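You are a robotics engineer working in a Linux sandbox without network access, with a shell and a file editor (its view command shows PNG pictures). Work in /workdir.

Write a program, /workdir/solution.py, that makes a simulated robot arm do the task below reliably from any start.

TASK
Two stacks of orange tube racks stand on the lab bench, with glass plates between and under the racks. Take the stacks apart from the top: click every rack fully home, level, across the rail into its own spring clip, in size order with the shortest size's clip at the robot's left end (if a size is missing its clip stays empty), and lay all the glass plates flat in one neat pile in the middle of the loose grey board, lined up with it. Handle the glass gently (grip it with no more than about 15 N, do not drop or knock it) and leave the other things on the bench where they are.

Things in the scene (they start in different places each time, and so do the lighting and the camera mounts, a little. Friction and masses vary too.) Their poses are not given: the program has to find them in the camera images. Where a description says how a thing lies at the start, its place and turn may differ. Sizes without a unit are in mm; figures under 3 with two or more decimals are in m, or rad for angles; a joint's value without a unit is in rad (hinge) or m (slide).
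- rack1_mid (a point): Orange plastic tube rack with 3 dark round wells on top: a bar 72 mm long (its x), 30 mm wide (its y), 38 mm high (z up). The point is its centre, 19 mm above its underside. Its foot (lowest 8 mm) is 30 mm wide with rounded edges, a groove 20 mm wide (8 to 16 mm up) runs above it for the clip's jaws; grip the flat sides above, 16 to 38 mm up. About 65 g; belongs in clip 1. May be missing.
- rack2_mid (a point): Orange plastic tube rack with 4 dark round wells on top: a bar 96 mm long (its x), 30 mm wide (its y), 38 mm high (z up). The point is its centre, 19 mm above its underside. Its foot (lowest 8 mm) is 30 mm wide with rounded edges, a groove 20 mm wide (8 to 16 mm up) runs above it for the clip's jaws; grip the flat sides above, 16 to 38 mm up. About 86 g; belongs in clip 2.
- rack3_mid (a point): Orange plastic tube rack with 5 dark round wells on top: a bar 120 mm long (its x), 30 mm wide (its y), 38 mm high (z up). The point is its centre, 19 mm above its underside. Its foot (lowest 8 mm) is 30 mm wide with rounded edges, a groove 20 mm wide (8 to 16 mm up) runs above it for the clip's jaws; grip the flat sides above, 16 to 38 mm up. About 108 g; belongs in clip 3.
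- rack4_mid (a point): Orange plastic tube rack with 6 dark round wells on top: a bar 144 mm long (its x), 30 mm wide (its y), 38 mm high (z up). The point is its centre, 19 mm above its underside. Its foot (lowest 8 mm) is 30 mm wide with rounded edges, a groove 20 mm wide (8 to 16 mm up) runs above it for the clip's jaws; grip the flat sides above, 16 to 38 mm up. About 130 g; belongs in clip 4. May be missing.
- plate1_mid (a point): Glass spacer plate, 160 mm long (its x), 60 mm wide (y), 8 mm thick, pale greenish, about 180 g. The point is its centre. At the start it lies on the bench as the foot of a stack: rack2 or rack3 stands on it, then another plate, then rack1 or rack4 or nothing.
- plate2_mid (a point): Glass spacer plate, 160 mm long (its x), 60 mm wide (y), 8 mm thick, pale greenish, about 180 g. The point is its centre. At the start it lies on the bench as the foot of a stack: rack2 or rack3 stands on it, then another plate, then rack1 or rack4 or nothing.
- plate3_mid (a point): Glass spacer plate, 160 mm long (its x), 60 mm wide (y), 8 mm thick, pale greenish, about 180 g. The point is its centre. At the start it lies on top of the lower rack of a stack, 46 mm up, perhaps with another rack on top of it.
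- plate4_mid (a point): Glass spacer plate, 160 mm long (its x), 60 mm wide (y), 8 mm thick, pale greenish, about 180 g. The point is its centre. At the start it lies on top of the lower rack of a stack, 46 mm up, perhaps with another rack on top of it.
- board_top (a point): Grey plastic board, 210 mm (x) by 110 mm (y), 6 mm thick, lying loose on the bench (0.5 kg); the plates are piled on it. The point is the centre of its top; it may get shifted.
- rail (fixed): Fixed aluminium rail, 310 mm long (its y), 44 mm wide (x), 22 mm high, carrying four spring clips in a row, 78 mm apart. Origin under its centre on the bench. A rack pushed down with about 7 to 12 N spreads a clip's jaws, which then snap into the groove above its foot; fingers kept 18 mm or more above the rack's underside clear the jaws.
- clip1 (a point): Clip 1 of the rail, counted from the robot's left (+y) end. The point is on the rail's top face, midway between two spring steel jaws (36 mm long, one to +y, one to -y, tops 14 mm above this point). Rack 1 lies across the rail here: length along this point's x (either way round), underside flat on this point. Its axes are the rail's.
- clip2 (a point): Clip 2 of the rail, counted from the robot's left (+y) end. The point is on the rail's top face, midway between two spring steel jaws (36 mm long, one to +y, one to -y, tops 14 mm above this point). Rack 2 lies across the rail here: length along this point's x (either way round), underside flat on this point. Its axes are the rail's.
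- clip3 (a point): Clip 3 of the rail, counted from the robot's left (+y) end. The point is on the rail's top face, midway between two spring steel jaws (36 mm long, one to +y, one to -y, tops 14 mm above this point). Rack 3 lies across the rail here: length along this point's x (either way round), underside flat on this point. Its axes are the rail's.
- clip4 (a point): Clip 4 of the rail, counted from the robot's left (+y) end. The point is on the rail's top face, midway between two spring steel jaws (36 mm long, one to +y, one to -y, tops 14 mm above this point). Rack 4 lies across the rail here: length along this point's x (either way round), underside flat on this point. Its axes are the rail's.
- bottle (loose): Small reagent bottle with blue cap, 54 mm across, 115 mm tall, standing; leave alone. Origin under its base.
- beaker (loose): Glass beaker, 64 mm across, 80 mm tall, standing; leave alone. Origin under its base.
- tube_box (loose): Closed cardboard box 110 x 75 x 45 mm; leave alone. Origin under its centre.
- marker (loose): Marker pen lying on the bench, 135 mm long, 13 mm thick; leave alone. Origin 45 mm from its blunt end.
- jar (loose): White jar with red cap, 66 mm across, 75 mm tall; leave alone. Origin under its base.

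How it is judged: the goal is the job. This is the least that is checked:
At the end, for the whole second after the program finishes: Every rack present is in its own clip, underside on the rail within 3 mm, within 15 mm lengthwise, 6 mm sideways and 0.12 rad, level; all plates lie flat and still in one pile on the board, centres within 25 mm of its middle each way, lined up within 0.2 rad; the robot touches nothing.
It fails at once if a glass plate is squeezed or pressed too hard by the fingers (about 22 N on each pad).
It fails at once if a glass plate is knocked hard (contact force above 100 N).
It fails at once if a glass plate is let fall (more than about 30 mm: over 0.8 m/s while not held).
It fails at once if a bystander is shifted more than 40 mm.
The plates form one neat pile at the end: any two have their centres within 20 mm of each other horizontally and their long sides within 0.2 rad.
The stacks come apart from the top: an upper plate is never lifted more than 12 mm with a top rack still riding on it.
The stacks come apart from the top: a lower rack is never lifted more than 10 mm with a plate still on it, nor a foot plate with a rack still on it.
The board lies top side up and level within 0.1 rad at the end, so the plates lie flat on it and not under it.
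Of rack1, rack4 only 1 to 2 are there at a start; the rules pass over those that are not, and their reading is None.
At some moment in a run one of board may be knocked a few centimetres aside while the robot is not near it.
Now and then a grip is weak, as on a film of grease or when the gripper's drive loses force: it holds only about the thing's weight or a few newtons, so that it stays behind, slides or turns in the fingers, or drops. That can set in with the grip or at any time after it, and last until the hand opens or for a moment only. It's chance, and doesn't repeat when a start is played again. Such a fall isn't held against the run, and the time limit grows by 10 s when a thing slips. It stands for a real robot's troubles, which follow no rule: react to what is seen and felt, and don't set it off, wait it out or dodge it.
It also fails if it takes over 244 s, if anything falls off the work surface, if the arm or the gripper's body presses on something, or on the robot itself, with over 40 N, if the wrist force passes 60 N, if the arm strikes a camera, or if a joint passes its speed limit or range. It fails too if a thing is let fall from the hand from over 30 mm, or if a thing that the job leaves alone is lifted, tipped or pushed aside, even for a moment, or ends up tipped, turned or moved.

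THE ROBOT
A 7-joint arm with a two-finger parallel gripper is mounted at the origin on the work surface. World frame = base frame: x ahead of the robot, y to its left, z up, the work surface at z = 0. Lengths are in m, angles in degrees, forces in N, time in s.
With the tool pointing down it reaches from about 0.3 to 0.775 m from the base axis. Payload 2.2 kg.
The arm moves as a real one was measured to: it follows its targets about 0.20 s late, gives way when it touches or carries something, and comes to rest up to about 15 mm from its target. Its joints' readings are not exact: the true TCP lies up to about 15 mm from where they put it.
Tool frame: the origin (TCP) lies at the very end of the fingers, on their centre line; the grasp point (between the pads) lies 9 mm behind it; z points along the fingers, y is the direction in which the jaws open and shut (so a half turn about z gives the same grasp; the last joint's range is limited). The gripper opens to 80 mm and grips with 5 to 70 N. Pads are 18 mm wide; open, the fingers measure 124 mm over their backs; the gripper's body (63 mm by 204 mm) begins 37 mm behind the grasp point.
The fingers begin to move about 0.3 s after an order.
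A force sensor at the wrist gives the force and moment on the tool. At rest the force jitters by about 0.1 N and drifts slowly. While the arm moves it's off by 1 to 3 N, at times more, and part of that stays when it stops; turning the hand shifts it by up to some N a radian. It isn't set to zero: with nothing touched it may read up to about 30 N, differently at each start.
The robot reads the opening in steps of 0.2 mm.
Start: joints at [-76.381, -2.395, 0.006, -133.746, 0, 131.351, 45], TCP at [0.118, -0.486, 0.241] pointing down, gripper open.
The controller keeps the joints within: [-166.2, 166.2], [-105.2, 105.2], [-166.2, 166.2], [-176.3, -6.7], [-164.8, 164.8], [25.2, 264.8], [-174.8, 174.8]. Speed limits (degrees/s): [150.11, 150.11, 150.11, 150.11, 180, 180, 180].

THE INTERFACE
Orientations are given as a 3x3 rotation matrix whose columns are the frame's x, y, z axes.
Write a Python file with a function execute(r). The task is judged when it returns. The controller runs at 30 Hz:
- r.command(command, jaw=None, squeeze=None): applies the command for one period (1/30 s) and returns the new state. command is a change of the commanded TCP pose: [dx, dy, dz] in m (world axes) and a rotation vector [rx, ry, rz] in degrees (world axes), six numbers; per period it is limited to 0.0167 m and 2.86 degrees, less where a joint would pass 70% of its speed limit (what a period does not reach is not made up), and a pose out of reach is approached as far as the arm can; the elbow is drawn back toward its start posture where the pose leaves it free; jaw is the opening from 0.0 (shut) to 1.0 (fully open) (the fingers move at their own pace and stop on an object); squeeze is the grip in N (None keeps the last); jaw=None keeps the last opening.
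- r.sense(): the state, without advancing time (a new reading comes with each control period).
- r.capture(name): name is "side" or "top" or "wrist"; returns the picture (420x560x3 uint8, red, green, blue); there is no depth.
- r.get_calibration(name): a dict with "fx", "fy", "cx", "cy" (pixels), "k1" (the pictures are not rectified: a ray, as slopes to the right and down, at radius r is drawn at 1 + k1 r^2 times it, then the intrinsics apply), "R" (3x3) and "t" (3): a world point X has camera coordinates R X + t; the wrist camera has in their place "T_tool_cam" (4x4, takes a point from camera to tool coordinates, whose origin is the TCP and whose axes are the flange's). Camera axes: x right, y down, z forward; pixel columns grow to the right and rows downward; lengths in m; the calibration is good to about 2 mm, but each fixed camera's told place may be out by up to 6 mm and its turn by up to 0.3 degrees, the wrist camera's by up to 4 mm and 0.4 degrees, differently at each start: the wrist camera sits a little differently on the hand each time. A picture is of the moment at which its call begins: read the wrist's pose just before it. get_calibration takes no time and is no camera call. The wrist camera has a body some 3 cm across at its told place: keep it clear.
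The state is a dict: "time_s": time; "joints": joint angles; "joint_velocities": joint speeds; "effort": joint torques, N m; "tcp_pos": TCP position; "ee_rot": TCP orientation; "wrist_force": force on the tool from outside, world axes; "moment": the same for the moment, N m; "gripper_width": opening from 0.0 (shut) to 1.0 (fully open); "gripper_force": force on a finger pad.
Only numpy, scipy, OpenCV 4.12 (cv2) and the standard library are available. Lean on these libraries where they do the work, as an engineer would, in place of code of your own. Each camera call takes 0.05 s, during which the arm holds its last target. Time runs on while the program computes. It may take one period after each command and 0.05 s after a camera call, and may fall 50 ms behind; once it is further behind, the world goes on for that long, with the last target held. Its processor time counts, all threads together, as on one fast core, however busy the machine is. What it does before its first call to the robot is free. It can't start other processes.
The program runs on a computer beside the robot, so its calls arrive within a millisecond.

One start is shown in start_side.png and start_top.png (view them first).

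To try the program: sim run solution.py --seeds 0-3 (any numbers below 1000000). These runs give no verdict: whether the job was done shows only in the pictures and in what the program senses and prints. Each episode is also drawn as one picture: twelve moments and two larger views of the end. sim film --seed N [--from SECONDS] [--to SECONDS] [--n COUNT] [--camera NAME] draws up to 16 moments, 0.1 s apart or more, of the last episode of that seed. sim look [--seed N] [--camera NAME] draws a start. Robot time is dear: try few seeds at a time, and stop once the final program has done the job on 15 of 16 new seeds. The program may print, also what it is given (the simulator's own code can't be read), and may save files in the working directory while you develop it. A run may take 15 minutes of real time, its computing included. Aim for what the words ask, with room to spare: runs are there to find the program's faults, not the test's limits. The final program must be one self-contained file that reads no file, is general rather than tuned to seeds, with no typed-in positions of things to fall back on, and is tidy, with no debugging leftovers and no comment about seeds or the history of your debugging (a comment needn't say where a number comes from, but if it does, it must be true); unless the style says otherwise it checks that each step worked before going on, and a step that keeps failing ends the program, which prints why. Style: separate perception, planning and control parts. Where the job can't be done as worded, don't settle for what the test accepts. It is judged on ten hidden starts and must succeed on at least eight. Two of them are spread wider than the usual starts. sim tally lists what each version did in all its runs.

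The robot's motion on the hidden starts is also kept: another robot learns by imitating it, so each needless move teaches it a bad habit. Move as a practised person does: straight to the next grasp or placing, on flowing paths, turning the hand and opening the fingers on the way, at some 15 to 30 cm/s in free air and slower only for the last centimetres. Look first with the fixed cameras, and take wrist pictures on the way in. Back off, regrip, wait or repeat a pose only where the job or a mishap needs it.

View /workdir/start_side.png

View /workdir/start_top.png

```bash
cd /workdir; ls -la; sim --help; nproc; python3 -c "import cv2,scipy,numpy;print(cv2.__version__,scipy.__version__,numpy.__version__)"; python3 -c "import matplotlib, PIL"
```

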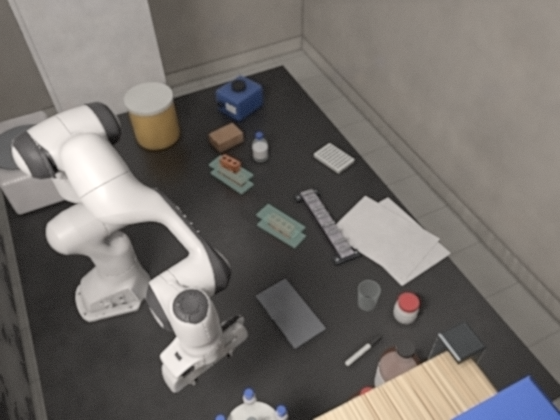

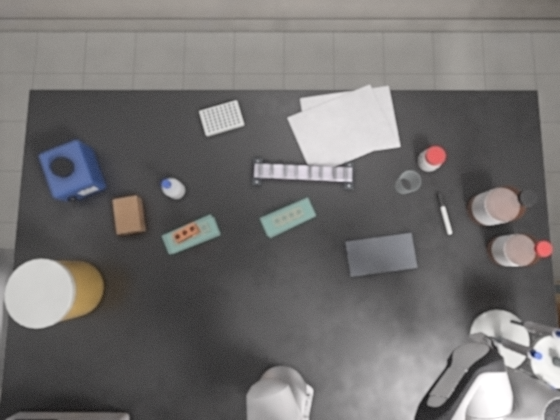

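```text
total 592
drwxr-xr-x  3 agent agent   4096 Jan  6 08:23 .
drwxr-xr-x 23 root  root    4096 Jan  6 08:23 ..
drwxr-xr-x  2 agent agent   4096 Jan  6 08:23 pics
-rw-r--r--  1 agent agent 300549 Jan  1  1970 start_side.png
-rw-r--r--  1 agent agent 288817 Jan  1  1970 start_top.png
usage: sim [-h] {run,look,film,tally} ...

positional arguments:
  {run,look,film,tally}

options:
  -h, --help            show this help message and exit
4
4.12.0 1.16.1 2.3.5
Traceback (most recent call last):
  File "<string>", line 1, in <module>
    import matplotlib, PIL
ModuleNotFoundError: No module named 'matplotlib'
```

```bash
cd /workdir; for c in run look film tally; do sim $c --help; done; ls pics; sim tally; time sim look --seed 1; ls pics
```

```text
usage: sim run [-h] [--seeds SEEDS] [--film] program

positional arguments:
  program

options:
  -h, --help     show this help message and exit
  --seeds SEEDS
  --film
usage: sim look [-h] [--seed SEED] [--camera CAMERA]

options:
  -h, --help       show this help message and exit
  --seed SEED
  --camera CAMERA
usage: sim film [-h] [--seed SEED] [--from START] [--to STOP] [--n N]
                [--camera CAMERA]

options:
  -h, --help       show this help message and exit
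  --seed SEED
  --from START
  --to STOP
  --n N
  --camera CAMERA
usage: sim tally [-h] [program]

positional arguments:
  program

options:
  -h, --help  show this help message and exit
no runs yet
picture: /workdir/pics/look_1.png
look_1.png

real	0m2.143s
user	0m0.028s
sys	0m0.005s
```

```bash
cd /workdir; mkdir -p data; cat > grab.py <<'E'
import numpy as np, pickle, os, time, cv2
def execute(r):
    d={'s':r.sense()}
    for n in ('top','side','wrist'):
        d[n]=r.capture(n); d['c'+n]=r.get_calibration(n)
    d['top2']=r.capture('top')
    k=len([f for f in os.listdir('/workdir/data') if f.startswith('g')])
    pickle.dump(d,open('/workdir/data/g%d_%d.pkl'%(time.time()*1000,os.getpid()),'wb'))
    print(d['s'],d['ctop'],d['cside'],d['cwrist'])
E
time sim run grab.py --seeds 0-0; ls data pics
```

View /workdir/pics/look_1.png

```text
seed 0: ran (1.5 s)
  peaks (forces smoothed over 0.04 s; joint_speed as a share of its limit): {'wrist_N': 0.07, 'joint_speed': 0.0}
  printed:
    {'time_s': 0.0, 'joints': array([-7.63812065e+01, -2.38715097e+00,  6.10711581e-03, -1.33779828e+02,
           -4.05008279e-06,  1.31342357e+02,  4.50004900e+01]), 'joint_velocities': array([-0.04602028, -0.00876002, -0.02066707,  0.03069576,  0.03969498,
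            0.02064723,  0.00019117]), 'effort': array([-6.21615854e-02, -2.68088927e+01, -1.48890322e-02,  2.07770413e+01,
            4.55398158e-01,  2.28247972e+00,  8.51634334e-02]), 'tcp_pos': array([ 0.11771099, -0.48563731,  0.24086902]), 'ee_rot': array([[ 2.35554929e-01, -9.71861014e-01, -2.11251836e-04],
           [-9.71860640e-01, -2.35555023e-01,  8.52481315e-04],
           [-8.78254787e-04,  4.50116922e-06, -9.99999614e-01]]), 'wrist_force': array([  7.68727291,  14.79504078, -24.78297483]), 'moment': array([ 0.48628296, -0.00395885,  0.14734469]), 'gripper_force': 0.0, 'gripper_width': 1.0002857142857142} {'fx': 390.1954761236015, 'fy': 390.1954761236015, 'cx': 287.1559342297056, 'cy': 210.31834458887968, 'k1': 0.0001999192555209705, 'R': array([[-0.0073276 , -0.99997136,  0.00189194],
           [-0.99099327,  0.0070088 , -0.13372818],
           [ 0.13371109, -0.00285481, -0.99101624]]), 't': array([-0.01463208,  0.55043684,  1.13994167])} {'fx': 529.6438557674539, 'fy': 529.6438557674539, 'cx': 284.9222756847577, 'cy': 211.471053270933, 'k1': 0.04039531827804207, 'R': array([[ 0.90598712, -0.42328135,  0.0044979 ],
           [-0.31891298, -0.68950824, -0.65028678],
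           [ 0.2783556 ,  0.58771701, -0.75967551]]), 't': array([-0.50014039,  0.20842175,  1.65560246])} {'fx': 319.47391864865943, 'fy': 319.47391864865943, 'cx': 280.3460140399652, 'cy': 216.30506675458895, 'k1': -0.027845567863063362, 'T_tool_cam': array([[ 7.20859613e-04, -9.26033192e-01, -3.77441397e-01,
             8.29979815e-02],
           [ 9.99999613e-01,  8.58127876e-04, -1.95515285e-04,
             9.81780975e-03],
           [ 5.04946628e-04, -3.77441110e-01,  9.26033452e-01,
            -9.16122385e-02],
           [ 0.00000000e+00,  0.00000000e+00,  0.00000000e+00,
             1.00000000e+00]])}
1 run
data:
g1799223876375_940.pkl

pics:
look_1.png

real	0m2.842s
user	0m0.017s
sys	0m0.013s
```

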